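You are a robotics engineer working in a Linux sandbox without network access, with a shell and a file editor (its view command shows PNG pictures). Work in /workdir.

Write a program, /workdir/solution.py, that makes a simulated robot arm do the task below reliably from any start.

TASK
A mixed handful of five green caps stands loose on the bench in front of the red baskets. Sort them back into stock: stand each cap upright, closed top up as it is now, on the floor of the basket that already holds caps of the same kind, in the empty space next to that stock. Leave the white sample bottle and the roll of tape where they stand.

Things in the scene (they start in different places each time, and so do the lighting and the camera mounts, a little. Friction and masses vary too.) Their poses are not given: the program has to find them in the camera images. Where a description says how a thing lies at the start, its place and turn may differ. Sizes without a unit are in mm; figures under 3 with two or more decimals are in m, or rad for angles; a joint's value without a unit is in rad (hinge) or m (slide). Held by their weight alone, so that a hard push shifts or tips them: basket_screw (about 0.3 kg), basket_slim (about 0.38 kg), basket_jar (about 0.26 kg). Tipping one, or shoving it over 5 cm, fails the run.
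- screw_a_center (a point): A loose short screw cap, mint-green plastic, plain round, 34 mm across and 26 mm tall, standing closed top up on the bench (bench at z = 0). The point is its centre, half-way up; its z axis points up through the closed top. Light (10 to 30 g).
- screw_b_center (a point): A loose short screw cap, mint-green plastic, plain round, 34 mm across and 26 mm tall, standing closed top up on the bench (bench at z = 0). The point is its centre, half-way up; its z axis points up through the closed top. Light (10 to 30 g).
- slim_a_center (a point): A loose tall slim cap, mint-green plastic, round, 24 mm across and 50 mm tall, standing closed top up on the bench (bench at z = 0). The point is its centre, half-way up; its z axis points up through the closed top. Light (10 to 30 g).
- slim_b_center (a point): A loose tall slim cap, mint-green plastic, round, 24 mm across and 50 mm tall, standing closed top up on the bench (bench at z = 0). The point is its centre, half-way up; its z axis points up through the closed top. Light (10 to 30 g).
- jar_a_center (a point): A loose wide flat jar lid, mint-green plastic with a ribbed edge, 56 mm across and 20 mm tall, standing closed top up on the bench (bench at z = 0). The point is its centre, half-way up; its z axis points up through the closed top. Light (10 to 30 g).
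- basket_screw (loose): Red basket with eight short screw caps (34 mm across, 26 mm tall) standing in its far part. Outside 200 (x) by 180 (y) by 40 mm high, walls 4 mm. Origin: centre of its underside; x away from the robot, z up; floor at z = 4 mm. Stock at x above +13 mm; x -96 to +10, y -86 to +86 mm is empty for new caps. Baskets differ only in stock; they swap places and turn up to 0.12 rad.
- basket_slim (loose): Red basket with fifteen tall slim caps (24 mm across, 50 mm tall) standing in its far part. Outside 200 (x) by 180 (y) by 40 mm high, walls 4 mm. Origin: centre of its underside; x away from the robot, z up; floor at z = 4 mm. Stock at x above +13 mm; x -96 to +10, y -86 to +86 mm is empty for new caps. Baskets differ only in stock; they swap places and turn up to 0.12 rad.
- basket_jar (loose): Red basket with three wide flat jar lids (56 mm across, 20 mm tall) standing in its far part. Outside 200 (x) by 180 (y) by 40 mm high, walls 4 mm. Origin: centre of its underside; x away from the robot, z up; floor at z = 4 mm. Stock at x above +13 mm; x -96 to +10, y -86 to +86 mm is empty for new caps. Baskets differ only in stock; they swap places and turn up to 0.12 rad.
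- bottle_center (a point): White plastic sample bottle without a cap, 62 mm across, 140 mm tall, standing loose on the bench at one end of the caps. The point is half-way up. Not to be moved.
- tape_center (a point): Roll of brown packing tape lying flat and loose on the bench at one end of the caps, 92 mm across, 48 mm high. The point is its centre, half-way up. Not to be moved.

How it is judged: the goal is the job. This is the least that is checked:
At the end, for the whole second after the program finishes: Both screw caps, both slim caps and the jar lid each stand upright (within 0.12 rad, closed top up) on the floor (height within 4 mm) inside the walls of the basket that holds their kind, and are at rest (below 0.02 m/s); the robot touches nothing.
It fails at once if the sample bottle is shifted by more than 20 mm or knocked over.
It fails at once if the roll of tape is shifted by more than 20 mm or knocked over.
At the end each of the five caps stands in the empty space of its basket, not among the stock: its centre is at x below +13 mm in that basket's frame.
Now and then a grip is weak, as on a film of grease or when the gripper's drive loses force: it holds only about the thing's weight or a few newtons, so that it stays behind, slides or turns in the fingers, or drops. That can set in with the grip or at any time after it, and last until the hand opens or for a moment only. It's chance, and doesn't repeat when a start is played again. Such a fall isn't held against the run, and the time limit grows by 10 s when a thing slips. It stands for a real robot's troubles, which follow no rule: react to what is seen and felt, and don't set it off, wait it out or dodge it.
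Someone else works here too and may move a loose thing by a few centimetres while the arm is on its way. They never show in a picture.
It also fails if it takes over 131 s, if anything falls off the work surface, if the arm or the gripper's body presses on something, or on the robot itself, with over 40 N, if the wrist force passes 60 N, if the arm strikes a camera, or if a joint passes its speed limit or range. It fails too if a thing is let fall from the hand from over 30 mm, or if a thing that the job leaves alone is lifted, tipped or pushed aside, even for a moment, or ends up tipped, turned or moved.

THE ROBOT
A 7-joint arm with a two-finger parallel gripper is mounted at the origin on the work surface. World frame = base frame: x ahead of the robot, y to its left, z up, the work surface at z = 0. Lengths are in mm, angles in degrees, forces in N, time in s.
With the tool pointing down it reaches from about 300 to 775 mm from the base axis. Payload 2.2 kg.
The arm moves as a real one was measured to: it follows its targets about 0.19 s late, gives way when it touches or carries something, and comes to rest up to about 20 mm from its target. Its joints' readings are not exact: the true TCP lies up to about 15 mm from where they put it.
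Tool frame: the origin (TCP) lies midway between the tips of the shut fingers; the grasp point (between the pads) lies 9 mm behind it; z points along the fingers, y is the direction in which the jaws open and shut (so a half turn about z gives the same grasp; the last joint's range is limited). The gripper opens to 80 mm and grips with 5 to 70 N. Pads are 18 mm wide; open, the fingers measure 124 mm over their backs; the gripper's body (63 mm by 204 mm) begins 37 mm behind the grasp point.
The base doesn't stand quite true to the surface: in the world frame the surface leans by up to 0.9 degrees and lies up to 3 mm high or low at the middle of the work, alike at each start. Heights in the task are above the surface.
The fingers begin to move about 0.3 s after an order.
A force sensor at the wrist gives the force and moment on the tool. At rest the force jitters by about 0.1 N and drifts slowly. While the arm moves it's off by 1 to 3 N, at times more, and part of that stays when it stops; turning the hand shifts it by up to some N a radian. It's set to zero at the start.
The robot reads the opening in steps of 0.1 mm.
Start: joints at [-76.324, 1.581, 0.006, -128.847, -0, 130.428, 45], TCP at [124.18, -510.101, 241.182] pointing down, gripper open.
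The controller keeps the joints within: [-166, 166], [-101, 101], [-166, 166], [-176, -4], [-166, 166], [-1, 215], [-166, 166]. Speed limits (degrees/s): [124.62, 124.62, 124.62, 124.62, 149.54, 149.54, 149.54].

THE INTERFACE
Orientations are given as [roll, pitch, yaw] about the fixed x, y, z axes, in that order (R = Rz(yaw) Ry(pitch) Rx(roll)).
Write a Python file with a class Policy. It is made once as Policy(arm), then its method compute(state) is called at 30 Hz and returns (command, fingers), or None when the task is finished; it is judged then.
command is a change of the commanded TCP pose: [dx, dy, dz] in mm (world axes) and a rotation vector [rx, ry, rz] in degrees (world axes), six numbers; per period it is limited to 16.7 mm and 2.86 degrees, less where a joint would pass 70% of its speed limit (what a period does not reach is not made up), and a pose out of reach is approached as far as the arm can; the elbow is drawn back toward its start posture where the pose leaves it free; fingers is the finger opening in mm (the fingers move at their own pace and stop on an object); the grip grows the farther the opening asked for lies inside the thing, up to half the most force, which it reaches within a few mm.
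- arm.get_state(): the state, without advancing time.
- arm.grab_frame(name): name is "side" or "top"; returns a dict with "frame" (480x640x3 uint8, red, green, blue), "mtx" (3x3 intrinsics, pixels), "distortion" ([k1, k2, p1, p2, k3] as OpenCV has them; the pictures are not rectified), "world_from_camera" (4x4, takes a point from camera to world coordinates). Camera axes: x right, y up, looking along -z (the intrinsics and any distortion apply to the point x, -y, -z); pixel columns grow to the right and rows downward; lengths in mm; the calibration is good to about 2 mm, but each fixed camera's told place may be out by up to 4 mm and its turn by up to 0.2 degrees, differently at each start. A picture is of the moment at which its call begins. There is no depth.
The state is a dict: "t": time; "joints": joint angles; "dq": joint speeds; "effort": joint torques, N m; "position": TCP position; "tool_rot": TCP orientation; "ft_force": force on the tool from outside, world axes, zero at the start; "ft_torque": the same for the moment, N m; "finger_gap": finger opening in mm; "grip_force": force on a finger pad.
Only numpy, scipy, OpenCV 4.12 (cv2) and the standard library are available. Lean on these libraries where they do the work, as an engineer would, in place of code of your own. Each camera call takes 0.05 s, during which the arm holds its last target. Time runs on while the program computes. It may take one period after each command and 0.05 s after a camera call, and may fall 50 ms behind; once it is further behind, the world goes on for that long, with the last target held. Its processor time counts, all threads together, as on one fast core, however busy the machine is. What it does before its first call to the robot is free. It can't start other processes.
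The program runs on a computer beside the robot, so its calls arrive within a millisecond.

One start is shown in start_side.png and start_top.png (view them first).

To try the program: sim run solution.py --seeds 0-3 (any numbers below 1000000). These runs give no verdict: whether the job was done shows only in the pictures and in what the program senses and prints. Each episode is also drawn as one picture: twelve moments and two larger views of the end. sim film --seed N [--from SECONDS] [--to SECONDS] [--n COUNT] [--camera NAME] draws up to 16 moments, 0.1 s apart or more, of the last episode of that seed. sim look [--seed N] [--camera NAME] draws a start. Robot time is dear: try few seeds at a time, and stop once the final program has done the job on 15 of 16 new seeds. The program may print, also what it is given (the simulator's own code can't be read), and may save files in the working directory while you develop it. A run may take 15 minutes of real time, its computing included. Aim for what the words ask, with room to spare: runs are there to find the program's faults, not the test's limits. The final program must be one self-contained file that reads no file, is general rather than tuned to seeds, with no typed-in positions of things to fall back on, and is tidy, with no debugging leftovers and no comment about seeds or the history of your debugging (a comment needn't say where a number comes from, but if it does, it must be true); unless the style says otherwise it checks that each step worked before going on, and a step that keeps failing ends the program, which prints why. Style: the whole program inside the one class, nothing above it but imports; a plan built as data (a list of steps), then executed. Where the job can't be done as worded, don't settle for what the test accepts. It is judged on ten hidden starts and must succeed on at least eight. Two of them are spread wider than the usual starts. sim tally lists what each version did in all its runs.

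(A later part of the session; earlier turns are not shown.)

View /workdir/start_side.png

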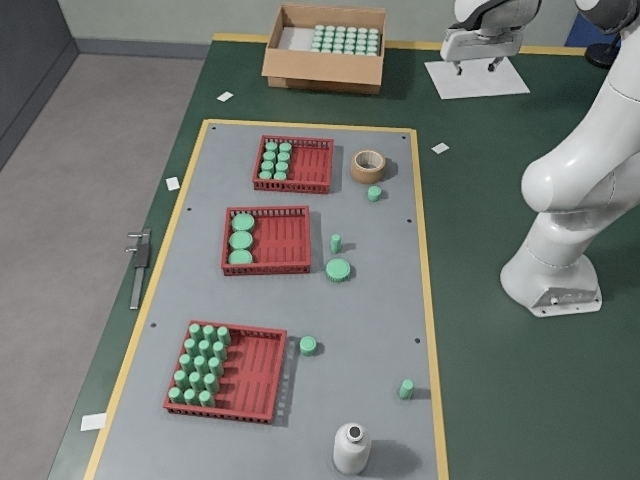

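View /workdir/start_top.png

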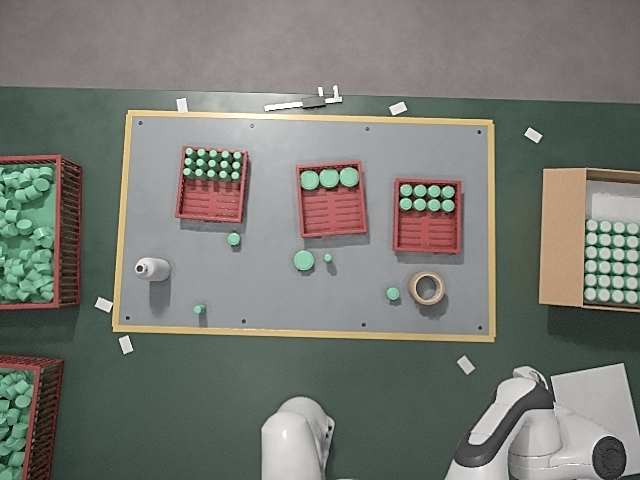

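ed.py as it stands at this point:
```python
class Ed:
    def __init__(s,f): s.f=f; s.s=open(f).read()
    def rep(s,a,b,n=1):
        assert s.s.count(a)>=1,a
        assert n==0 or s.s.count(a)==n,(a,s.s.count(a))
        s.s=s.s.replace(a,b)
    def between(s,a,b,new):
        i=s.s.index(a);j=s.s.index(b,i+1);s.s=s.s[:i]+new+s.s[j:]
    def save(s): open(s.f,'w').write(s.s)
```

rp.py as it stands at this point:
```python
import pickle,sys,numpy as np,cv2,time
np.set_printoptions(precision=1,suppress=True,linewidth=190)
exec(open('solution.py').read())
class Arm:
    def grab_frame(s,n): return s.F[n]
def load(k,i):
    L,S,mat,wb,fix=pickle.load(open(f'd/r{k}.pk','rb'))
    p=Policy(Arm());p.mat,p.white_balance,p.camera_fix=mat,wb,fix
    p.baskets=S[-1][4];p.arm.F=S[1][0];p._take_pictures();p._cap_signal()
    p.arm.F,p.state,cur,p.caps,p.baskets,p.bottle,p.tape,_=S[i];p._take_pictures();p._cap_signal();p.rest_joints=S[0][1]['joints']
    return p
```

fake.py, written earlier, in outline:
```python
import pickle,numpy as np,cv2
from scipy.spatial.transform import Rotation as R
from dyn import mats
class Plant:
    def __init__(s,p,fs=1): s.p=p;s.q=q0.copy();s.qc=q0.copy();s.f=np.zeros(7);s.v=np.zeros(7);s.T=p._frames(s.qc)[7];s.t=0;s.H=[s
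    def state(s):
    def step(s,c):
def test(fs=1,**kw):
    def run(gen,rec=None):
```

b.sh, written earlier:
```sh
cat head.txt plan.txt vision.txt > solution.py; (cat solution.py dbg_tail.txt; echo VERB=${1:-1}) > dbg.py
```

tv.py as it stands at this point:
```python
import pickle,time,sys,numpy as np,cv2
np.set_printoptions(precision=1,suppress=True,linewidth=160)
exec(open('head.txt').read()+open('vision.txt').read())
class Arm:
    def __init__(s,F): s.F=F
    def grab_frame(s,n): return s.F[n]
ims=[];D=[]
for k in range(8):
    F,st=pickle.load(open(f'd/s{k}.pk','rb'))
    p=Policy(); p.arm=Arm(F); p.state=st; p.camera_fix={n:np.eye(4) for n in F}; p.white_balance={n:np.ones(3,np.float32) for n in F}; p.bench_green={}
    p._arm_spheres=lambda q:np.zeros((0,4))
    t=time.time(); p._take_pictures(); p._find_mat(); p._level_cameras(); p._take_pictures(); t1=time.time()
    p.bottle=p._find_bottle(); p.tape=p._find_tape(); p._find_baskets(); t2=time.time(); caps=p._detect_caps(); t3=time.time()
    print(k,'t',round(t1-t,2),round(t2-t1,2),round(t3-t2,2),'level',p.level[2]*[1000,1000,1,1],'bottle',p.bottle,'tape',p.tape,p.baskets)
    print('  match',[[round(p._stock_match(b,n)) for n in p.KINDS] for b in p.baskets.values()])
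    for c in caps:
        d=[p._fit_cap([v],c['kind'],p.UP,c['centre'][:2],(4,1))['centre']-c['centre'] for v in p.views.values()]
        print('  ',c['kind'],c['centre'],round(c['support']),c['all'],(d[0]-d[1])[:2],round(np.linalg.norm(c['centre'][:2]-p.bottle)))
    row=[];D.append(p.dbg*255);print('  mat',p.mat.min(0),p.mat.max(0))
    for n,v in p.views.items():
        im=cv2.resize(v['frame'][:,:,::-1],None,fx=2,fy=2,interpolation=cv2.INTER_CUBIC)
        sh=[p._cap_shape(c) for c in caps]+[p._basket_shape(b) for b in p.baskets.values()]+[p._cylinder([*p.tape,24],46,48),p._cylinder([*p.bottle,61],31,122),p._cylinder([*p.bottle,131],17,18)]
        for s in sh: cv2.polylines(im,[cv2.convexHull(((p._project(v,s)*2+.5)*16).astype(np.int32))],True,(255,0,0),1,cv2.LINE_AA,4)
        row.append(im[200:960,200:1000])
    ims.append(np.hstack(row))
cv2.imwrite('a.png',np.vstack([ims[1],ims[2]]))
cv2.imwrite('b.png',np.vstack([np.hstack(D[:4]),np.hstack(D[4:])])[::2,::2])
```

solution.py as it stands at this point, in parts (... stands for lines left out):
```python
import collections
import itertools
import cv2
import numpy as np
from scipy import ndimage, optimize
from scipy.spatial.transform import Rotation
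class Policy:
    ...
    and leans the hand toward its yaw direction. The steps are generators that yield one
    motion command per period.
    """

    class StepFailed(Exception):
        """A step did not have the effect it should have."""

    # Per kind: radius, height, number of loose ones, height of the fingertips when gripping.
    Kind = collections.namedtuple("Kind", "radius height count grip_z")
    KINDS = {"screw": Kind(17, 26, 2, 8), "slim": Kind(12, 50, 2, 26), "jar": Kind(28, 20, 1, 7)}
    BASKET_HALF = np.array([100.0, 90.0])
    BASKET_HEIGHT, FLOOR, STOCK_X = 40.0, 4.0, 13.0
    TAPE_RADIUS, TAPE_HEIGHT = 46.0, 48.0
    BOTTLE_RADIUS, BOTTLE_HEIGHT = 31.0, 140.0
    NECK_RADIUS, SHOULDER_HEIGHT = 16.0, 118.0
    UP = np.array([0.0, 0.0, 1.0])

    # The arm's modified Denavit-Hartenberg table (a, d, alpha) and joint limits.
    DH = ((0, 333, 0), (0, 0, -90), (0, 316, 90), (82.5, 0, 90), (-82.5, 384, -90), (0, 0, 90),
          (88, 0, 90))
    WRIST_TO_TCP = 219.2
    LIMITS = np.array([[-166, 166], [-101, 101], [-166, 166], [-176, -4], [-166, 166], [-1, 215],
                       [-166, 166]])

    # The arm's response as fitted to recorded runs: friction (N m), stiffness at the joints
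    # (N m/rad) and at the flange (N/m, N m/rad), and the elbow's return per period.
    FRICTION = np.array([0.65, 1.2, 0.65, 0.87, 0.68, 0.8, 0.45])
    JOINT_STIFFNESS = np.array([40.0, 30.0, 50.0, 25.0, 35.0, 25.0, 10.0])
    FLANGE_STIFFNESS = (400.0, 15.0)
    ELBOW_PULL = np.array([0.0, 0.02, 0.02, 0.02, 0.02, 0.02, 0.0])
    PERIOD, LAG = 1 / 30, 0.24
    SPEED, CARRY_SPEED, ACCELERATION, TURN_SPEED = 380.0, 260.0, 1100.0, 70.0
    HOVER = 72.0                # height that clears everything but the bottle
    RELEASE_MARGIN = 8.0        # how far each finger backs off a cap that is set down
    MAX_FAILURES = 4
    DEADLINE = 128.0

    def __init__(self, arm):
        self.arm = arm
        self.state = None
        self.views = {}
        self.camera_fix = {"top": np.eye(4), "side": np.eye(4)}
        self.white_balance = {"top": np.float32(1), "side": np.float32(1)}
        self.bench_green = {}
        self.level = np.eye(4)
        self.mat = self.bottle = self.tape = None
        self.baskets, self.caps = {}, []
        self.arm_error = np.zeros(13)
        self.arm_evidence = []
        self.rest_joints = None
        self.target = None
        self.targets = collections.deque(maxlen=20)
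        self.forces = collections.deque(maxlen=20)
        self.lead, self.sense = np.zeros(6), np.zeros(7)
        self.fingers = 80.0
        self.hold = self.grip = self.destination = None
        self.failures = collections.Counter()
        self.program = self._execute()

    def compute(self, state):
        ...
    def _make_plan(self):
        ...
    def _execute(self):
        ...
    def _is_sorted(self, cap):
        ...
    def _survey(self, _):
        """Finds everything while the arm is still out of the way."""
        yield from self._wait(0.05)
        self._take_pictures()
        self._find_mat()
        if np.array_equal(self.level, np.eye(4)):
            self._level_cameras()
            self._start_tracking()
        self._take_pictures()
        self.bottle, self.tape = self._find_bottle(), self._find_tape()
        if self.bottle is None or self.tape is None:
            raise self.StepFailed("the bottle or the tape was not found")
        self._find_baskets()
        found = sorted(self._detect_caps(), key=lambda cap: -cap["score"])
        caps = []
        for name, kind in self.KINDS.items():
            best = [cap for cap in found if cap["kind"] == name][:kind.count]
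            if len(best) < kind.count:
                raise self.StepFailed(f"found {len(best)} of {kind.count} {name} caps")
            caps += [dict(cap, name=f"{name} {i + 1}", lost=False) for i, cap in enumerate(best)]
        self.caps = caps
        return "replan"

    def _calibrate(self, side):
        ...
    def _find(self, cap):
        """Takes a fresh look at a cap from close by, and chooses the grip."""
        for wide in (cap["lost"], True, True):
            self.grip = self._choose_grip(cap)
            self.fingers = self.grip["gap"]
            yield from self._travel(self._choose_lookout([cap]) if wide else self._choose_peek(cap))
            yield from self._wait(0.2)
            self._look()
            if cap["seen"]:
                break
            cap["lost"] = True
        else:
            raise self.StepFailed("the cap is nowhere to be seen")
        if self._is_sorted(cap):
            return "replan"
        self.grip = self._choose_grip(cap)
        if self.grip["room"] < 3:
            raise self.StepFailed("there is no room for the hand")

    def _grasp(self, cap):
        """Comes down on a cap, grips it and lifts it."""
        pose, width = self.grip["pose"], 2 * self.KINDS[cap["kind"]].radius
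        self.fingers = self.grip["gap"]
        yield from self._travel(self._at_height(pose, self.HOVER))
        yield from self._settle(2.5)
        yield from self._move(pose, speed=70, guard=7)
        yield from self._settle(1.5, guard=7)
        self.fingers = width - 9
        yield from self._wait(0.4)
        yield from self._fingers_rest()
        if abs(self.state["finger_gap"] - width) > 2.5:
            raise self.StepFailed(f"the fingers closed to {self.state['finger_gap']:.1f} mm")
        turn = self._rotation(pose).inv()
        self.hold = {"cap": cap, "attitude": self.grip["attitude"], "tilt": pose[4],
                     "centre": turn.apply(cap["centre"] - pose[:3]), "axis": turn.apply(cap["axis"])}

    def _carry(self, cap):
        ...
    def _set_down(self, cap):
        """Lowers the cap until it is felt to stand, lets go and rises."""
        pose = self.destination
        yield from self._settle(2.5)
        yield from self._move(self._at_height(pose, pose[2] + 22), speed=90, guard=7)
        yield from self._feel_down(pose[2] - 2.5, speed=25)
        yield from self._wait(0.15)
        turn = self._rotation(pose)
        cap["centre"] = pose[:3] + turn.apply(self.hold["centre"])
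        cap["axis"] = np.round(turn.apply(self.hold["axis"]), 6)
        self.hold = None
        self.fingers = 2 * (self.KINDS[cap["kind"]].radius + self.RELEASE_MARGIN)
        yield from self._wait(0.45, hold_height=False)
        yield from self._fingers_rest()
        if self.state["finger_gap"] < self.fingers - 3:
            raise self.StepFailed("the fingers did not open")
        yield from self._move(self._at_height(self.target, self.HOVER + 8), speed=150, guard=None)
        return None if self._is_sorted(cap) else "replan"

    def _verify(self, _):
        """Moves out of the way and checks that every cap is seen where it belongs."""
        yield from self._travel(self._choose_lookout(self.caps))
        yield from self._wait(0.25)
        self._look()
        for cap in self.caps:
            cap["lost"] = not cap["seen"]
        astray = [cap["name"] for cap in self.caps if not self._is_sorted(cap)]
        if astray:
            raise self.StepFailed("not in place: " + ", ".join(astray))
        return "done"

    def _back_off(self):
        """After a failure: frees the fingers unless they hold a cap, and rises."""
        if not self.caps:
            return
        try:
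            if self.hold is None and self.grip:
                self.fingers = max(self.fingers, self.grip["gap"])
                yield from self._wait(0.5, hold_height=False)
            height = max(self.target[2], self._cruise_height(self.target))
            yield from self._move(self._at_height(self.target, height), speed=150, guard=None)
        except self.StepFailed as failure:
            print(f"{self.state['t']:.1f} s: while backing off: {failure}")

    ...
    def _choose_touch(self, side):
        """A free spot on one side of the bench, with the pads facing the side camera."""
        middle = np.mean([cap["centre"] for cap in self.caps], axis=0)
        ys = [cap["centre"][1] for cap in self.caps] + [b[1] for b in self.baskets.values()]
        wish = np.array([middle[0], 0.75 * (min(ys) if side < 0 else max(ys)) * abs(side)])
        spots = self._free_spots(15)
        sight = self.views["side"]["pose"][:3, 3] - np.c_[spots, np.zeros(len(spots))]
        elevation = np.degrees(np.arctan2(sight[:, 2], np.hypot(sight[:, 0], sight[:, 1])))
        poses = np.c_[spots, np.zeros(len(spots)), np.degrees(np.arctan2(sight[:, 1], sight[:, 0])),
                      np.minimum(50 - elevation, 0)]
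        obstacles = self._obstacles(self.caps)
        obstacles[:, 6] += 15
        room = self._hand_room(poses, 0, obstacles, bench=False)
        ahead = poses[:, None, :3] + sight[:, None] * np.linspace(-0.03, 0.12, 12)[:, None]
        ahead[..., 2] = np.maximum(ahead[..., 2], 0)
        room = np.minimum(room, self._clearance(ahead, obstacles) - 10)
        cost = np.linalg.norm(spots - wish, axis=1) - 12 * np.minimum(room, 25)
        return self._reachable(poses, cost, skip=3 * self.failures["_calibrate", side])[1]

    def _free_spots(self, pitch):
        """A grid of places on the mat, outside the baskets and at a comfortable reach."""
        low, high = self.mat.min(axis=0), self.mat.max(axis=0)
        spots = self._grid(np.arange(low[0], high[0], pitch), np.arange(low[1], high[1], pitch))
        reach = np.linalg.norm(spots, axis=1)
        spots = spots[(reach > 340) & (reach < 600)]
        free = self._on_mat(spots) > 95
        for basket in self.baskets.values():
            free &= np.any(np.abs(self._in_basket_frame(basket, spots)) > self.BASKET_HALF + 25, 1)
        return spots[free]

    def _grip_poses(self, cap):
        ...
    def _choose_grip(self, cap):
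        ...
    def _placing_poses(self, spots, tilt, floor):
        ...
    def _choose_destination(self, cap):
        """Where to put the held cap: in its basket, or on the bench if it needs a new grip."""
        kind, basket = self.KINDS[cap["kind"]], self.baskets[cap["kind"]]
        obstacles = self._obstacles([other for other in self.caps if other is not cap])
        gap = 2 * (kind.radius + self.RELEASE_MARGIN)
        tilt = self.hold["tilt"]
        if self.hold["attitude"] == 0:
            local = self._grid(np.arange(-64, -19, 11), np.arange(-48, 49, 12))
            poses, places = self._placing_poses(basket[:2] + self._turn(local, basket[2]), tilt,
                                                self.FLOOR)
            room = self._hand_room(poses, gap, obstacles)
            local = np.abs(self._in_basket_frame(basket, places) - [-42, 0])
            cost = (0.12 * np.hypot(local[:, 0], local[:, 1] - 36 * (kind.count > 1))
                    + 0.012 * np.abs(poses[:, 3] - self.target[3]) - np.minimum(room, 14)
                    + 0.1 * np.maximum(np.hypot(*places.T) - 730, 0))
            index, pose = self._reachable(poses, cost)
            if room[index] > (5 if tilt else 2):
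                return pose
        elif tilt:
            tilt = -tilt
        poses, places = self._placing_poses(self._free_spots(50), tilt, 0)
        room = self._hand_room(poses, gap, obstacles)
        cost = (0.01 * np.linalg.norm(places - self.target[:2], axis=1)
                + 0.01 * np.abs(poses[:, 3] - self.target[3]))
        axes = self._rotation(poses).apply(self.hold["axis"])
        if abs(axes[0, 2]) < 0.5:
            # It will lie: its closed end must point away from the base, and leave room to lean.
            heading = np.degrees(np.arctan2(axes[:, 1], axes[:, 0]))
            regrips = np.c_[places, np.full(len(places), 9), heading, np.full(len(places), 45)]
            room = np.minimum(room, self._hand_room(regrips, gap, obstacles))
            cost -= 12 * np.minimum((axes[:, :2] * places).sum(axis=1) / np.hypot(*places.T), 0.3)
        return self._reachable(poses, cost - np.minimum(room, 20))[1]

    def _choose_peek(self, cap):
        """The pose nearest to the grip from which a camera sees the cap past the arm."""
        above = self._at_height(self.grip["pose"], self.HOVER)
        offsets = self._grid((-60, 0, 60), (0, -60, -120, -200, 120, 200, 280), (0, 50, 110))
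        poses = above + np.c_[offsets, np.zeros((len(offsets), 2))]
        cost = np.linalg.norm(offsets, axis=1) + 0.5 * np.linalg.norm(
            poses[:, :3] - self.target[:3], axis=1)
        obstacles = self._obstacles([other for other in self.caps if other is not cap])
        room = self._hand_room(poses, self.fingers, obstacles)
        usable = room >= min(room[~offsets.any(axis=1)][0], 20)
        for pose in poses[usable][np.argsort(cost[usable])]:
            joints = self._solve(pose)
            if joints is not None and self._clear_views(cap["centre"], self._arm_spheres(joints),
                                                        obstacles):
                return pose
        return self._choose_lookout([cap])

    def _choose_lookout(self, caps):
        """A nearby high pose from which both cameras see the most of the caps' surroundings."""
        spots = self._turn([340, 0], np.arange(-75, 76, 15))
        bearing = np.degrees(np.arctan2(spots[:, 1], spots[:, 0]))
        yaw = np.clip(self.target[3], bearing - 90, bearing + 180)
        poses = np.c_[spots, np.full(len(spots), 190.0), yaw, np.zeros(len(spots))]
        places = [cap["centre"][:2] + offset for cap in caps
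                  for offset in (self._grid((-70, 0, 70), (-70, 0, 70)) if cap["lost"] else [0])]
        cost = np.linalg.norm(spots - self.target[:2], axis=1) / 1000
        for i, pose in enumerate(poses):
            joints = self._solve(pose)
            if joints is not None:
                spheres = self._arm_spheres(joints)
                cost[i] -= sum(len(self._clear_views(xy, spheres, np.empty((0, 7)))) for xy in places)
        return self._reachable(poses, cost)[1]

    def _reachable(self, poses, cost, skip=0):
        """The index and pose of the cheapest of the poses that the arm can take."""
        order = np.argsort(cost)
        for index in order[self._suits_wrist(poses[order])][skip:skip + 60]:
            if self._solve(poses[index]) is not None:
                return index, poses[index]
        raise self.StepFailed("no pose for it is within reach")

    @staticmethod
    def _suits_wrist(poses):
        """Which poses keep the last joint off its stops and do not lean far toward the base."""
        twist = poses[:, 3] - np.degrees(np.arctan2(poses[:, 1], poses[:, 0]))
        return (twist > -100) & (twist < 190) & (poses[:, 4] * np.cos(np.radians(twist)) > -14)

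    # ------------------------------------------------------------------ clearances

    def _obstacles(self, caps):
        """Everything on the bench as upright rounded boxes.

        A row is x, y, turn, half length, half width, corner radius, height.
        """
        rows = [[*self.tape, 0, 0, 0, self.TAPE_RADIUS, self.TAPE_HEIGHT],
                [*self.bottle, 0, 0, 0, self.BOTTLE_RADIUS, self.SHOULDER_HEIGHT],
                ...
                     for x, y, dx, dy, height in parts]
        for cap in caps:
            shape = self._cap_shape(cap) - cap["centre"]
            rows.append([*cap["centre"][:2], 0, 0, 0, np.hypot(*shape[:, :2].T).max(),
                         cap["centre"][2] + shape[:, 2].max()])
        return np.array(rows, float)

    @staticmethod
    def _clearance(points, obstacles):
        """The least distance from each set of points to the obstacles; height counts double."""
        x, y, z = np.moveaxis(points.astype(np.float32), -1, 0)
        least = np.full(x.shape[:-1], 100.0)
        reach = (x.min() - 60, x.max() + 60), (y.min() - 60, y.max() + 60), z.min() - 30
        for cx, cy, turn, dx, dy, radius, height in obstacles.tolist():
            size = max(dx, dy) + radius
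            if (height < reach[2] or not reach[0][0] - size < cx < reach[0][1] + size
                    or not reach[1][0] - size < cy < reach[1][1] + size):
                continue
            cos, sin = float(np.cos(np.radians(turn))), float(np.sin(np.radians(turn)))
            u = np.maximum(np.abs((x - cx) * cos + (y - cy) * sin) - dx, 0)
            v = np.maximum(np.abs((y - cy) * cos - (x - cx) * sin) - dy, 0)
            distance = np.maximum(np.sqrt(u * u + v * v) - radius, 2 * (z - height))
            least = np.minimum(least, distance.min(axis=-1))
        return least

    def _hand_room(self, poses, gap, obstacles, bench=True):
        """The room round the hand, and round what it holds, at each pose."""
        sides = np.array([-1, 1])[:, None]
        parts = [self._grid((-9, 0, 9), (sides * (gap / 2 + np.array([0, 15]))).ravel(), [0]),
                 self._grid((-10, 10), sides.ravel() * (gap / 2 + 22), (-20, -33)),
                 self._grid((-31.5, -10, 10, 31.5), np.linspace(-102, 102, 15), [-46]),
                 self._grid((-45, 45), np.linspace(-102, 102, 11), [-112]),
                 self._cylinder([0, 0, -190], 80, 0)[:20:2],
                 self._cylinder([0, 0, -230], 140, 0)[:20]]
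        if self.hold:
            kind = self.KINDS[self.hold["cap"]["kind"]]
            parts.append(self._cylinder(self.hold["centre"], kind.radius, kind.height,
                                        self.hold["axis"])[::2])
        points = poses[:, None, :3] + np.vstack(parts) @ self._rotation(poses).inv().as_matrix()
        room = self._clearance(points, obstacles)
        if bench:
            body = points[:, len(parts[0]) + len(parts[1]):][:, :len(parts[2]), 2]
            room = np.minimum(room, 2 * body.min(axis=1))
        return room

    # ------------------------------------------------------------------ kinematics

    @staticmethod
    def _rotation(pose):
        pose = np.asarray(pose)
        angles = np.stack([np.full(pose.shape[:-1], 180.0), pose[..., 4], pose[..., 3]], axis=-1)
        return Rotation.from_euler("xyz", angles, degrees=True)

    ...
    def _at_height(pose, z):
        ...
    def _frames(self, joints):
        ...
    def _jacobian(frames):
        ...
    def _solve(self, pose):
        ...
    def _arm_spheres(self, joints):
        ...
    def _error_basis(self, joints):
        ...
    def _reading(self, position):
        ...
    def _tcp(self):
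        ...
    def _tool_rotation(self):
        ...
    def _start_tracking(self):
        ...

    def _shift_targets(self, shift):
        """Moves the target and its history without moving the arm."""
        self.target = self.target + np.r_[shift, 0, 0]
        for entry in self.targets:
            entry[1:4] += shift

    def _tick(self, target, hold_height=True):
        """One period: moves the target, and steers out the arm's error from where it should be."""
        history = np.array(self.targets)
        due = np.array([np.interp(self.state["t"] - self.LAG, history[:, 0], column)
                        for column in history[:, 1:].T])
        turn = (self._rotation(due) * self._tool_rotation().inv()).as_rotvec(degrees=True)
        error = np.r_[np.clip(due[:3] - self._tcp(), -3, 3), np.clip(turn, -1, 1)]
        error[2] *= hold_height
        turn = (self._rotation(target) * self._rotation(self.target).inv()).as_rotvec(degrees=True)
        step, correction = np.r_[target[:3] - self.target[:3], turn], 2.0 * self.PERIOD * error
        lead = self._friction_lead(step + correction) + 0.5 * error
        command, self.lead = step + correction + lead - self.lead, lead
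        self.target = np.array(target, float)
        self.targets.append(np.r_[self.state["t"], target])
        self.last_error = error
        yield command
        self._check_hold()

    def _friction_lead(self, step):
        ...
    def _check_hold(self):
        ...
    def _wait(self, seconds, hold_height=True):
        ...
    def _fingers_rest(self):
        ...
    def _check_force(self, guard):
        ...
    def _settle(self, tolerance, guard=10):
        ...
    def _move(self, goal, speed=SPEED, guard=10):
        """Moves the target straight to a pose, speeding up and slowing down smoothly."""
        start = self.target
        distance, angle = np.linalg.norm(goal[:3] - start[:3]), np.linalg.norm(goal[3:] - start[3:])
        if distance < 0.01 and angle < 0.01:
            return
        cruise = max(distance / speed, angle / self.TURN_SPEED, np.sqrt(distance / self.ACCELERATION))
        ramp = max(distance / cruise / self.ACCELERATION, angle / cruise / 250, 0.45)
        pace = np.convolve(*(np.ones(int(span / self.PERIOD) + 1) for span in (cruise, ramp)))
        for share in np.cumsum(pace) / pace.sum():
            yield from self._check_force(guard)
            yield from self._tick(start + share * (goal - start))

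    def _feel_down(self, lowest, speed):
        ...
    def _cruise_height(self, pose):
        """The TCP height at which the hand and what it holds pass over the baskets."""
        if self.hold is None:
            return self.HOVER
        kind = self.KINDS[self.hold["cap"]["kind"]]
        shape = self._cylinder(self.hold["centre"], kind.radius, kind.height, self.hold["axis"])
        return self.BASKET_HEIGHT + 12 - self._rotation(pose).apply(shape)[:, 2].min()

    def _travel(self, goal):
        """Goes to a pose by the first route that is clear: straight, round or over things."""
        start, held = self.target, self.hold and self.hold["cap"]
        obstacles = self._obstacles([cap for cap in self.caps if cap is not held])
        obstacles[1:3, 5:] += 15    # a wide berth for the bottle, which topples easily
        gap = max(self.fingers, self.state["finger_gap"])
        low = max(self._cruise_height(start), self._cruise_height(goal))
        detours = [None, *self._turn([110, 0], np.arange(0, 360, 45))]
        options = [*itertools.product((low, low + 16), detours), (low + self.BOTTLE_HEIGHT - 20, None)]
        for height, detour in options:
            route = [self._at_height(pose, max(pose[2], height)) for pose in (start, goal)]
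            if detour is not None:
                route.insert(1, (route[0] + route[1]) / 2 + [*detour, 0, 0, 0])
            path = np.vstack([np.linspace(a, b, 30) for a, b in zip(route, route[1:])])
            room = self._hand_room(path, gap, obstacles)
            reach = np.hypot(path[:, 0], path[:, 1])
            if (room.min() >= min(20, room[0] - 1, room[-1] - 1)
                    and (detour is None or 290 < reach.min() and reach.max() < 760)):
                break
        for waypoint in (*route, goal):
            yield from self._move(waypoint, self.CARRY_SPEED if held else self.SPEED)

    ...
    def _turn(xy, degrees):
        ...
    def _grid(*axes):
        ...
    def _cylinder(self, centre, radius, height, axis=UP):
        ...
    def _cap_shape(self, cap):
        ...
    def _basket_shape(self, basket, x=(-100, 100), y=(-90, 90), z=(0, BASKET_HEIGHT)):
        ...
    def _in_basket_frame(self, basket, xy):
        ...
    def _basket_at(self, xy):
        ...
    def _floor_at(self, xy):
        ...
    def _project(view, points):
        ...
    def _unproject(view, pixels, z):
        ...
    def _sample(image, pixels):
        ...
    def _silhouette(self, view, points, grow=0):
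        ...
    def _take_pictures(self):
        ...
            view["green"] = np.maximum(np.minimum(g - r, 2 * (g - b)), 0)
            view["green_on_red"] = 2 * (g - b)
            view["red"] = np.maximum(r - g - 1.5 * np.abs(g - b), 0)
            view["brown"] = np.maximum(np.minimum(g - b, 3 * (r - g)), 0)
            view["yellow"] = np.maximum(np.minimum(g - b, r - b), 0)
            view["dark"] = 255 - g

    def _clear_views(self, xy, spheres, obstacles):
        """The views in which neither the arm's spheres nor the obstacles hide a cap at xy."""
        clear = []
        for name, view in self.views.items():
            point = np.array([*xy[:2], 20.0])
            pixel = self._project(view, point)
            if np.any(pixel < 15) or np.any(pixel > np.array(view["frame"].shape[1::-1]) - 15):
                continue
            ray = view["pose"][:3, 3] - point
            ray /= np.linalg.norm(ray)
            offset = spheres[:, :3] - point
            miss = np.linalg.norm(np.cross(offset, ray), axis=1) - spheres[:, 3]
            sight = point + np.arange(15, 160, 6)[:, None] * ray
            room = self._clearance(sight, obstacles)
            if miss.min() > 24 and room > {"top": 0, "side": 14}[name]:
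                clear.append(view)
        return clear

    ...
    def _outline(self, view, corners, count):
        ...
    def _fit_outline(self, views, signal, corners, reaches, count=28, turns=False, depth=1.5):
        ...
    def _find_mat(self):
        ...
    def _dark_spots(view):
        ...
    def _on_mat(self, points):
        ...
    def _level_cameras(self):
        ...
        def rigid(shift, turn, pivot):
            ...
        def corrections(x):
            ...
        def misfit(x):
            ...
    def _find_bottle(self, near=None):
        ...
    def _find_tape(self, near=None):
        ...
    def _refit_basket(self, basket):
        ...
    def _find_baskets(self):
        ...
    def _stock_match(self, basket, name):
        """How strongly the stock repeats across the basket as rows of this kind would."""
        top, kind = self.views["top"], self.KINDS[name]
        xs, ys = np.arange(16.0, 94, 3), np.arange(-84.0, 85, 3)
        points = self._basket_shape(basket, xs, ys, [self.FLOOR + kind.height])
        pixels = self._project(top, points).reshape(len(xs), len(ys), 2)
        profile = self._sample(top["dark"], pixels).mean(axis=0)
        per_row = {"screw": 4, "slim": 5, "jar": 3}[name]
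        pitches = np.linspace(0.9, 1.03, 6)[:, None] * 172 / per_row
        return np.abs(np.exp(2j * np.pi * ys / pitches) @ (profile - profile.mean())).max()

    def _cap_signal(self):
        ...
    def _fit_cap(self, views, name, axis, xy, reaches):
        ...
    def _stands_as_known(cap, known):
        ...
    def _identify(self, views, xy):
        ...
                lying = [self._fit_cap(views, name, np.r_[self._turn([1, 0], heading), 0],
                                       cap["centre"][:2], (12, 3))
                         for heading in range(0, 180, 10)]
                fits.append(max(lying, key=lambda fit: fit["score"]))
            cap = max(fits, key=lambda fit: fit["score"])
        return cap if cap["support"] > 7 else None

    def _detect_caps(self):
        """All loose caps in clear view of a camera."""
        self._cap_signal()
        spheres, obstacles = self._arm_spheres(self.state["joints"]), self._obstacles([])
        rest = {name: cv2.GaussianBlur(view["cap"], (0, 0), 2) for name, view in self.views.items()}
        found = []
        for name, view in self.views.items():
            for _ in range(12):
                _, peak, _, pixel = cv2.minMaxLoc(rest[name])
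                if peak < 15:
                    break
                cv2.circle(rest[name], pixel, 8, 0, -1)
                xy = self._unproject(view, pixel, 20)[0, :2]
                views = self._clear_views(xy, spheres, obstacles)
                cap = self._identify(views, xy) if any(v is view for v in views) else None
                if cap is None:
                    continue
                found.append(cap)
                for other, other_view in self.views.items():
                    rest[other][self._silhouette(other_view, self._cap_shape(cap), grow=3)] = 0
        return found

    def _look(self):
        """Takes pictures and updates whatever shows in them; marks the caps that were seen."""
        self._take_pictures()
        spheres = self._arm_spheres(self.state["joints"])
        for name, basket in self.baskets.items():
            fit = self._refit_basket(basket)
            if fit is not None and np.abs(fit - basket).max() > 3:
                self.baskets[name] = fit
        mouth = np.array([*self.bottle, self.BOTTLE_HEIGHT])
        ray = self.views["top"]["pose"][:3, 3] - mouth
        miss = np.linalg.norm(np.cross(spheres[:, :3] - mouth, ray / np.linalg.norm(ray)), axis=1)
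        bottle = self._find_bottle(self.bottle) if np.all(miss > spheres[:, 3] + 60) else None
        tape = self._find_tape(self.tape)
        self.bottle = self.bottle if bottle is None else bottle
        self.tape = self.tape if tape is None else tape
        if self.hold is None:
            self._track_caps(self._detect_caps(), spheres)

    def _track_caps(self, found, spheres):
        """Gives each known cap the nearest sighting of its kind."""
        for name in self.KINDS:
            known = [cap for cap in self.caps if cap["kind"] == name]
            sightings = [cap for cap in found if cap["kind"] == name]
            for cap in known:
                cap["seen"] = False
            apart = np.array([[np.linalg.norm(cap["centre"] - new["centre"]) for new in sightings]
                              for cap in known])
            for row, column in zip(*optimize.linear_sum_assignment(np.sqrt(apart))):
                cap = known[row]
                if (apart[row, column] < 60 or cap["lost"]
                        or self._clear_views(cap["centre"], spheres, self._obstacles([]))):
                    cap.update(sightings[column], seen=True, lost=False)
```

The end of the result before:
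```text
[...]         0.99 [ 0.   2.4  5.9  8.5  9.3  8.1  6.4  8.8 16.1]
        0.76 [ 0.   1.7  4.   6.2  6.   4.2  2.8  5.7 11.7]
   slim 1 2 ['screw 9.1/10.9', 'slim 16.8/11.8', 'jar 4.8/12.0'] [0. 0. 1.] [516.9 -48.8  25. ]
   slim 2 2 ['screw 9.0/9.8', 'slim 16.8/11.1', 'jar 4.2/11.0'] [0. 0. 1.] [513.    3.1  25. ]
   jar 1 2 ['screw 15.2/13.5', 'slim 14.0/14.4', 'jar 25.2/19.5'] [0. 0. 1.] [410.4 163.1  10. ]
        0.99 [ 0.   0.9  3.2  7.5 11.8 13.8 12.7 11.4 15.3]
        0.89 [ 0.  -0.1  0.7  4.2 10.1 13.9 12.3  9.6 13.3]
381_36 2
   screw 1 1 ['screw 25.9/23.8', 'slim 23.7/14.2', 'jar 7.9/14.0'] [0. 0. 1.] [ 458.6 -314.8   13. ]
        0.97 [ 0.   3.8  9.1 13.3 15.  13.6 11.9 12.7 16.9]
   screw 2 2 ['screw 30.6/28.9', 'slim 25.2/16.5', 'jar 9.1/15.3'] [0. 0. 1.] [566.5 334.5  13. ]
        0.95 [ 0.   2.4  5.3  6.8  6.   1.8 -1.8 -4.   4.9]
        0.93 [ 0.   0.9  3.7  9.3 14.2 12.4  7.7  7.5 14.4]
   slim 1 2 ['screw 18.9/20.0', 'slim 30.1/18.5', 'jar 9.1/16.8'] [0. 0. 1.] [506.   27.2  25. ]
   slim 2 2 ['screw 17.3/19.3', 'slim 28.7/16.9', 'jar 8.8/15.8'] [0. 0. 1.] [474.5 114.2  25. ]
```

```bash
cd /workdir; python3 - <<'E'
from ed import Ed
e=Ed('vision.txt')
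e.between("    @staticmethod\n    def _stands_as_known","    def _detect_caps",'''    def _ring(self, views, cap, end):
        """How plainly the closed top's embossed ring shows on one end, or None if it cannot."""
        kind = self.KINDS[cap["kind"]]
        normal = end * cap["axis"]
        centre = cap["centre"] + normal * kind.height / 2
        depths = []
        for view in views:
            ray = view["pose"][:3, 3] - centre
            if kind.ring and ray @ normal > 0.55 * np.linalg.norm(ray):
                circles = np.array([self._cylinder(centre, kind.ring + step, 0, normal)
                                    for step in (-4, 0, 2.5)])
                dark = self._sample(view["dark"], self._project(view, circles)).mean(axis=1)
                depths.append(dark @ [-0.5, 1, -0.5])
        return max(depths, default=None)

    def _identify(self, views, xy, thorough):
        """The cap that best explains the green round a place, or None if none does.

        A thorough look also tries caps that lie on their side, and notes in "closed" whether
        the axis points to the closed top (1), away from it (-1), or that does not show (0).
        """
        fits = [self._fit_cap(views, name, self.UP, xy, (20, 4, 1)) for name in self.KINDS]
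        cap = max(fits, key=lambda fit: fit["score"])
        thorough = thorough and any(view is self.views["top"] for view in views)
        closed = 0
        if thorough and (self._ring(views, cap, 1) or 0) > 2:
            closed = 1
        elif thorough:
            lying = max((self._fit_cap(views, name, np.r_[self._turn([1, 0], heading), 0],
                                       cap["centre"][:2], (16, 3))
                         for name in self.KINDS for heading in range(0, 180, 12)),
                        key=lambda fit: fit["score"])
            if lying["score"] > 0.97 * cap["score"]:
                cap = lying
            for end in (1, -1):
                ring = self._ring(views, cap, end)
                if ring is not None and not 0 < ring < 2:
                    closed = end * np.sign(ring)
        return dict(cap, thorough=thorough, closed=closed) if cap["support"] > 7 else None

''')
e.rep("def _detect_caps(self):","def _detect_caps(self, thorough=False):")
e.rep("                cap = self._identify(views, xy) if any(v is view for v in views) else None\n",
"                cap = any(v is view for v in views) and self._identify(views, xy, thorough)\n")
e.rep("                if cap is None:\n                    continue\n                found","                if not cap:\n                    continue\n                found")
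e.rep("def _look(self):","def _look(self, thorough=False):")
e.rep("self._detect_caps(), spheres","self._detect_caps(thorough), spheres")
e.between("            for row, column in zip(*optimize.linear_sum_assignment(np.sqrt","\n\n" if False else "                    cap.update(sightings",'''            for row, column in zip(*optimize.linear_sum_assignment(np.sqrt(apart))):
                cap, new = known[row], sightings[column]
                missing = cap["lost"] or self._clear_views(cap["centre"], spheres,
                                                           self._obstacles([]))
                if (apart[row, column] < 60 or missing) and (new["thorough"] or not cap["upset"]):
''')
e.rep('''                    cap.update(sightings[column], seen=True, lost=False)
''','''                    cap["upset"] |= cap["lost"] or new["axis"][2] < 0.9
                    cap.update(axis=self._toward_closed_top(cap, new), centre=new["centre"],
                               seen=True, lost=False)

    @staticmethod
    def _toward_closed_top(cap, new):
        """A sighting's axis, signed by the ring if that shows and else by the cap's past."""
        axis = new["axis"]
        if cap["upset"] and new["closed"]:
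            return axis * new["closed"]
        if abs(axis @ cap["axis"]) > 0.5:
            return axis * np.sign(axis @ cap["axis"])
        if axis[2]:
            return axis
        # A cap that topples ends with its top away from where it stood or came down.
        return axis * np.copysign(1, axis @ (new["centre"] - cap["centre"]))
''')
e.rep("        mouth = np.array([*self.bottle, self.BOTTLE_HEIGHT])\n        ray = self.views[\"top\"][\"pose\"][:3, 3] - mouth\n        miss = np.linalg.norm(np.cross(spheres[:, :3] - mouth, ray / np.linalg.norm(ray)), axis=1)\n        bottle = self._find_bottle(self.bottle) if np.all(miss > spheres[:, 3] + 60) else None\n",
'''        mouth = np.array([*self.bottle, self.BOTTLE_HEIGHT])
        in_sight = self._sight_line(self.views["top"], mouth, spheres)[1] > 60
        bottle = self._find_bottle(self.bottle) if in_sight else None
''')
e.rep('''            ray = view["pose"][:3, 3] - point
            ray /= np.linalg.norm(ray)
            offset = spheres[:, :3] - point
            miss = np.linalg.norm(np.cross(offset, ray), axis=1) - spheres[:, 3]
            sight = point + np.arange(15, 160, 6)[:, None] * ray
            room = self._clearance(sight, obstacles)
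            if miss.min() > 24 and''','''            ray, miss = self._sight_line(view, point, spheres)
            room = self._clearance(point + np.arange(15, 160, 6)[:, None] * ray, obstacles)
            if miss > 24 and''')
e.rep('''    def _clear_views(''','''    @staticmethod
    def _sight_line(view, point, spheres):
        """The direction from a point to a camera, and by how much that line misses the spheres."""
        ray = view["pose"][:3, 3] - point
        ray /= np.linalg.norm(ray)
        miss = np.linalg.norm(np.cross(spheres[:, :3] - point, ray), axis=1) - spheres[:, 3]
        return ray, miss.min()

    def _clear_views(''')
e.save()

e=Ed('head.txt')
e.between("    # Per kind","    BASKET_HALF",'''    # Per kind: radius, height, number of loose ones, stock per row, height of the fingertips
    # when gripping, and radius of the ring embossed on the closed top (slim caps show none).
    Kind = collections.namedtuple("Kind", "radius height count per_row grip_z ring")
    KINDS = {"screw": Kind(17, 26, 2, 4, 8, 10.8),
             "slim": Kind(12, 50, 2, 5, 26, None),
             "jar": Kind(28, 20, 1, 3, 7, 22.8)}
''')
e.rep("380.0, 260.0","380.0, 210.0");e.rep("    DEADLINE = 128.0\n","")
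e.rep("    # The arm's response","    JOINT_SPEEDS = np.array([124.62] * 4 + [149.54] * 3)\n\n    # The arm's response")
e.rep("self.fingers = 80.0","self.fingers = self.open_gap = 80.0")
e.save()
e=Ed('vision.txt')
e.rep('''        per_row = {"screw": 4, "slim": 5, "jar": 3}[name]\n''',"");e.rep("172 / per_row","172 / kind.per_row");e.save()

e=Ed('plan.txt')
e.rep('''            caps += [dict(cap, name=f"{name} {i + 1}", lost=False) for i, cap in enumerate(best)]
''','''            caps += [{"name": f"{name} {i + 1}", "kind": name, "centre": cap["centre"],
                      "axis": self.UP, "seen": True, "lost": False, "upset": False}
                     for i, cap in enumerate(best)]
''')
e.between("        for wide in (cap[\"lost\"]","    def _grasp(",'''        for spread in (70 if cap["lost"] or cap["upset"] else 0, 70, 200):
            if spread:
                yield from self._travel(self._choose_lookout([cap], spread))
            else:
                self.grip = self._choose_grip(cap)
                self.fingers = self.grip["gap"]
                yield from self._travel(self._choose_peek(cap))
            yield from self._wait(0.2)
            self._look(thorough=spread > 0)
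            if cap["seen"]:
                break
            cap["lost"] = True
        else:
            raise self.StepFailed("the cap is nowhere to be seen")
        if self._is_sorted(cap):
            return "replan"
        self.grip = self._choose_grip(cap)
        if self.grip["room"] < (0.5 if self.failures["_find", cap["name"]] else 3):
            raise self.StepFailed("there is no room for the hand")

''')
e.rep('''        self.fingers = self.grip["gap"]
        yield from self._travel(self._at_height(pose, self.HOVER))
        yield from self._settle(2.5)
''','''        self.fingers = self.open_gap = self.grip["gap"]
        yield from self._travel(self._at_height(pose, self.HOVER))
        yield from self._settle(2.5)
        cap["lost"] = True    # until the fingers confirm it
''')
e.rep('''        turn = self._rotation(pose).inv()
''','''        cap["lost"] = False
        self.open_gap = width + 2 * self.RELEASE_MARGIN
        turn = self._rotation(pose).inv()
''')
e.rep('"""Comes down on a cap, grips it and lifts it."""','"""Comes down on a cap and grips it."""')
e.rep('''self.fingers = 2 * (self.KINDS[cap["kind"]].radius + self.RELEASE_MARGIN)''',"self.fingers = self.open_gap")
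e.rep('''        gap = 2 * (kind.radius + self.RELEASE_MARGIN)
        tilt = self.hold["tilt"]''','''        gap, tilt = self.open_gap, self.hold["tilt"]''')
e.rep('''            if self.hold is None and self.grip:
                self.fingers = max(self.fingers, self.grip["gap"])
''','''            if self.hold is None and 0 < self.fingers < self.open_gap:
                self.fingers = self.open_gap
''')
e.rep('''        yield from self._travel(self._choose_lookout(self.caps))
        yield from self._wait(0.25)
        self._look()
''','''        spread = 60 * self.failures["_verify", None]
        yield from self._travel(self._choose_lookout(self.caps, spread))
        yield from self._wait(0.25)
        self._look(thorough=True)
''')
e.rep('''        return "done"
''','''        for cap in self.caps:
            if cap["upset"] and not self.KINDS[cap["kind"]].ring:
                print(f"Note: {cap['name']} was upset on the way; the cameras cannot confirm"
                      " which of its ends is up.")
        return "done"
''')
e.rep("def _choose_lookout(self, caps):","def _choose_lookout(self, caps, spread):")
e.rep("self._choose_lookout([cap])","self._choose_lookout([cap], 0)")
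e.between("        places = [cap[\"centre\"][:2] + offset","        return self._reachable(poses, cost)[1]",'''        around = spread * np.array([[0, 0], [1, 1], [1, -1], [-1, 1], [-1, -1]])
        places = np.unique(np.vstack([cap["centre"][:2] + around for cap in caps]), axis=0)
        cost = np.linalg.norm(spots - self.target[:2], axis=1) / 1000
        for i, joints in enumerate(map(self._solve, poses)):
            if joints is not None:
                spheres = self._arm_spheres(joints)
                cost[i] -= sum(weight for xy in places for name, weight in (("top", 3), ("side", 1))
                               if self._sight_line(self.views[name], np.r_[xy, 20], spheres)[1] > 40)
''')
e.rep("        obstacles[:, 6] += 15\n","        obstacles[:, 6] += 15\n        obstacles[-len(self.caps):, 5] += 25    # someone may move a cap meanwhile\n")
e.rep("spots = self._free_spots(15)","spots = self._free_spots(15, 340)");e.rep("self._free_spots(50)","self._free_spots(35, 400)")
e.rep("def _free_spots(self, pitch):","def _free_spots(self, pitch, nearest):");e.rep("(reach > 340)","(reach > nearest)")
e.rep("def _hand_room(self, poses, gap, obstacles, bench=True):","def _hand_room(self, poses, gap, obstacles, bench=True, sag=0):")
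e.rep('''            kind = self.KINDS[self.hold["cap"]["kind"]]
            parts.append(self._cylinder(self.hold["centre"], kind.radius, kind.height,
                                        self.hold["axis"])[::2])
''','''            parts.append(self._held_shape(sag)[::2])
''')
e.rep("bench=True, sag=0","bench=True, slid=False");e.rep("_held_shape(sag)","_held_shape(slid)")
e.rep('''    # ------------------------------------------------------------------ kinematics
''','''    def _held_shape(self, slid):
        """The held cap in the tool frame, as gripped or as if it had slid toward the fingertips."""
        kind = self.KINDS[self.hold["cap"]["kind"]]
        slide = [0, 0, kind.height - kind.grip_z - 8 if slid else 0]
        return self._cylinder(self.hold["centre"] + slide, kind.radius, kind.height,
                              self.hold["axis"])

    # ------------------------------------------------------------------ kinematics
''')
e.between('''        kind = self.KINDS[self.hold["cap"]["kind"]]
        shape = self._cylinder(self.hold''',"    def _travel",'''        return self.BASKET_HEIGHT + 11 - self._rotation(pose).apply(self._held_shape(True))[:, 2].min()

''')
e.rep("room = self._hand_room(path, gap, obstacles)","room = self._hand_room(path, gap, obstacles, slid=True)")
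e.rep('''        error = np.r_[np.clip(due[:3] - self._tcp(), -3, 3), np.clip(turn, -1, 1)]
''','''        error = np.r_[due[:3] - self._tcp(), turn]
        # Errors of the size that a swift move brings along count only in part.
        unit = np.array([3, 3, 3, 1, 1, 1])
        error = np.sign(error) * unit * np.interp(np.abs(error) / unit, (0, 1, 3, 6), (0, 1, 1, 4))
''')
e.rep('''        for share in np.cumsum(pace) / pace.sum():
            yield from self._check_force(guard)
            yield from self._tick(start + share * (goal - start))
''','''        shares = np.r_[0, np.cumsum(pace) / pace.sum()]

        def pose_at(clock):
            return start + np.interp(clock, np.arange(len(shares)), shares) * (goal - start)

        clock = 0.0
        while clock < len(pace):
            joint_steps = np.linalg.pinv(self._jacobian(self._frames(self.state["joints"]))) @ (
                self._step_to(pose_at(clock + 1)))
            load = np.abs(joint_steps / self.PERIOD / self.JOINT_SPEEDS).max()
            clock += np.clip(0.5 / max(load, 0.5), 0.3, 1)
            yield from self._check_force(guard)
            yield from self._tick(pose_at(clock))
''')
e.rep('''        turn = (self._rotation(target) * self._rotation(self.target).inv()).as_rotvec(degrees=True)
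        step, correction = np.r_[target[:3] - self.target[:3], turn], 2.0 * self.PERIOD * error
''','''        step, correction = self._step_to(target), 2.0 * self.PERIOD * error
''')
e.rep('''    def _tick(''','''    def _step_to(self, pose):
        """The shift and rotation vector that take the target to a pose."""
        turn = self._rotation(pose) * self._rotation(self.target).inv()
        return np.r_[pose[:3] - self.target[:3], turn.as_rotvec(degrees=True)]

    def _tick(''')
e.rep("        self.last_error = error\n","")
e.save()
e=Ed('dbg_tail.txt');e.rep("s.last_error","np.zeros(6)");e.save()
E
sh b.sh; cat > t3.py <<'E'
from rp import *
for k,i in(('exp1',16),('exp1',13),('396_46',-1),('382_49',2)):
    p=load(k,i);t=time.time();F=p._detect_caps(True);print(k,i,time.time()-t)
    for c in F: print('   ',c)
E
python3 t3.py; python3 - <<'E'
from fake import *
exec(open('solution.py').read())
def go(seq):
    p=Policy(None);pl=Plant(p);p.state=pl.state();p._start_tracking();p.forces.append(np.zeros(3));Q=[]
    for g in seq:
        E=[]
        for gen in(p._move(np.array(g,float),260),p._wait(.8)):
          for c in gen:
            pl.step(c);p.state=pl.state();Q.append(pl.q)
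            h=np.array(p.targets);E.append(np.linalg.norm([np.interp(pl.t-.24,h[:,0],h[:,k+1])-p._tcp()[k] for k in range(3)]))
        print(g,pl.q,'err',round(max(E),1),round(E[-1],1),round(pl.t,1))
go([(490,20,62,0,45),(332,-100,62,75,-45),(300,100,62,75,0),(300,-300,72,0,0),(300,300,72,180,0)])
E
```

```text
exp1 16 1.1433300971984863
    {'kind': 'jar', 'axis': array([0., 0., 1.]), 'centre': array([ 486.4, -198.6,   10. ]), 'score': np.float32(34.051064), 'support': np.float32(34.95864), 'thorough': True, 'closed': np.float64(-1.0)}
    {'kind': 'screw', 'axis': array([0., 0., 1.]), 'centre': array([439.3, 217.3,  13. ]), 'score': np.float32(32.701664), 'support': np.float32(31.861881), 'thorough': True, 'closed': 1}
    {'kind': 'screw', 'axis': array([0.3, 1. , 0. ]), 'centre': array([334.1, -98.5,  17. ]), 'score': np.float32(30.45194), 'support': np.float32(29.816803), 'thorough': True, 'closed': np.float64(-1.0)}
    {'kind': 'slim', 'axis': array([-0.1,  1. ,  0. ]), 'centre': array([ 432.7, -105.8,   12. ]), 'score': np.float32(29.728136), 'support': np.float32(27.35168), 'thorough': True, 'closed': 0}
    {'kind': 'slim', 'axis': array([0., 0., 1.]), 'centre': array([409.5, 107.6,  25. ]), 'score': np.float32(28.139643), 'support': np.float32(26.697695), 'thorough': True, 'closed': 0}
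exp1 13 1.004227876663208
    {'kind': 'screw', 'axis': array([0., 0., 1.]), 'centre': array([439.3, 217.3,  13. ]), 'score': np.float32(32.59668), 'support': np.float32(31.079096), 'thorough': True, 'closed': 1}
    {'kind': 'screw', 'axis': array([0.3, 1. , 0. ]), 'centre': array([334.1, -98.5,  17. ]), 'score': np.float32(30.546705), 'support': np.float32(28.654491), 'thorough': True, 'closed': np.float64(-1.0)}
    {'kind': 'slim', 'axis': array([-0.1,  1. ,  0. ]), 'centre': array([ 432.7, -105.8,   12. ]), 'score': np.float32(29.990248), 'support': np.float32(28.382473), 'thorough': True, 'closed': 0}
    {'kind': 'jar', 'axis': array([0.7, 0.7, 0. ]), 'centre': array([ 486.2, -247.2,   28. ]), 'score': np.float32(29.580719), 'support': np.float32(28.756649), 'thorough': True, 'closed': 0}
    {'kind': 'slim', 'axis': array([0., 0., 1.]), 'centre': array([409.5, 107.9,  25. ]), 'score': np.float32(28.473331), 'support': np.float32(26.90625), 'thorough': True, 'closed': 0}
396_46 -1 0.40793371200561523
    {'kind': 'jar', 'axis': array([0., 0., 1.]), 'centre': array([ 573.5, -297.1,   14. ]), 'score': np.float32(29.658308), 'support': np.float32(29.811241), 'thorough': True, 'closed': 1}
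    {'kind': 'screw', 'axis': array([0., 0., 1.]), 'centre': array([654.7, 225.9,  17. ]), 'score': np.float32(29.380077), 'support': np.float32(28.887363), 'thorough': True, 'closed': 1}
    {'kind': 'screw', 'axis': array([0., 0., 1.]), 'centre': array([647.4, 166.3,  17. ]), 'score': np.float32(29.894396), 'support': np.float32(27.857117), 'thorough': True, 'closed': 1}
    {'kind': 'slim', 'axis': array([0., 0., 1.]), 'centre': array([676.9,   2. ,  29. ]), 'score': np.float32(26.201216), 'support': np.float32(25.020388), 'thorough': True, 'closed': 0}
    {'kind': 'slim', 'axis': array([0., 0., 1.]), 'centre': array([678.5, -67. ,  29. ]), 'score': np.float32(27.188503), 'support': np.float32(27.76941), 'thorough': True, 'closed': 0}
382_49 2 0.2779824733734131
    {'kind': 'jar', 'axis': array([0., 0., 1.]), 'centre': array([410.5, 163. ,  10. ]), 'score': np.float32(25.236494), 'support': np.float32(23.386059), 'thorough': True, 'closed': 1}
    {'kind': 'screw', 'axis': array([0., 0., 1.]), 'centre': array([369.3, 261.5,  13. ]), 'score': np.float32(24.576357), 'support': np.float32(22.212057), 'thorough': True, 'closed': 1}
    {'kind': 'screw', 'axis': array([0., 0., 1.]), 'centre': array([ 489.5, -155.9,   13. ]), 'score': np.float32(19.474873), 'support': np.float32(18.50536), 'thorough': True, 'closed': 1}
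    {'kind': 'slim', 'axis': array([0., 0., 1.]), 'centre': array([513. ,   3.1,  25. ]), 'score': np.float32(16.770613), 'support': np.float32(14.619638), 'thorough': True, 'closed': 0}
    {'kind': 'slim', 'axis': array([0., 0., 1.]), 'centre': array([516.9, -49.1,  25. ]), 'score': np.float32(16.857727), 'support': np.float32(17.817764), 'thorough': True, 'closed': 0}
(490, 20, 62, 0, 45) [-11.3  42.6  14.8 -97.7  -7.3  93.7  52.4] err 6.7 2.7 3.8
(332, -100, 62, 75, -45) [ -62.9   14.4   28.4 -151.9   52.4  133.6 -111.6] err 11.4 2.2 7.6
(300, 100, 62, 75, 0) [ -21.6    0.5   39.7 -171.1    9.2  172.2  -20.9] err 18.4 9.8 9.7
(300, -300, 72, 0, 0) [ -44.1   10.4   -0.7 -151.2    0.7  161.5   -0.4] err 11.9 1.3 12.5
(300, 300, 72, 180, 0) [  24.3   11.    18.5 -151.1  -11.2  161.3  -82. ] err 5.2 1.2 16.3
```

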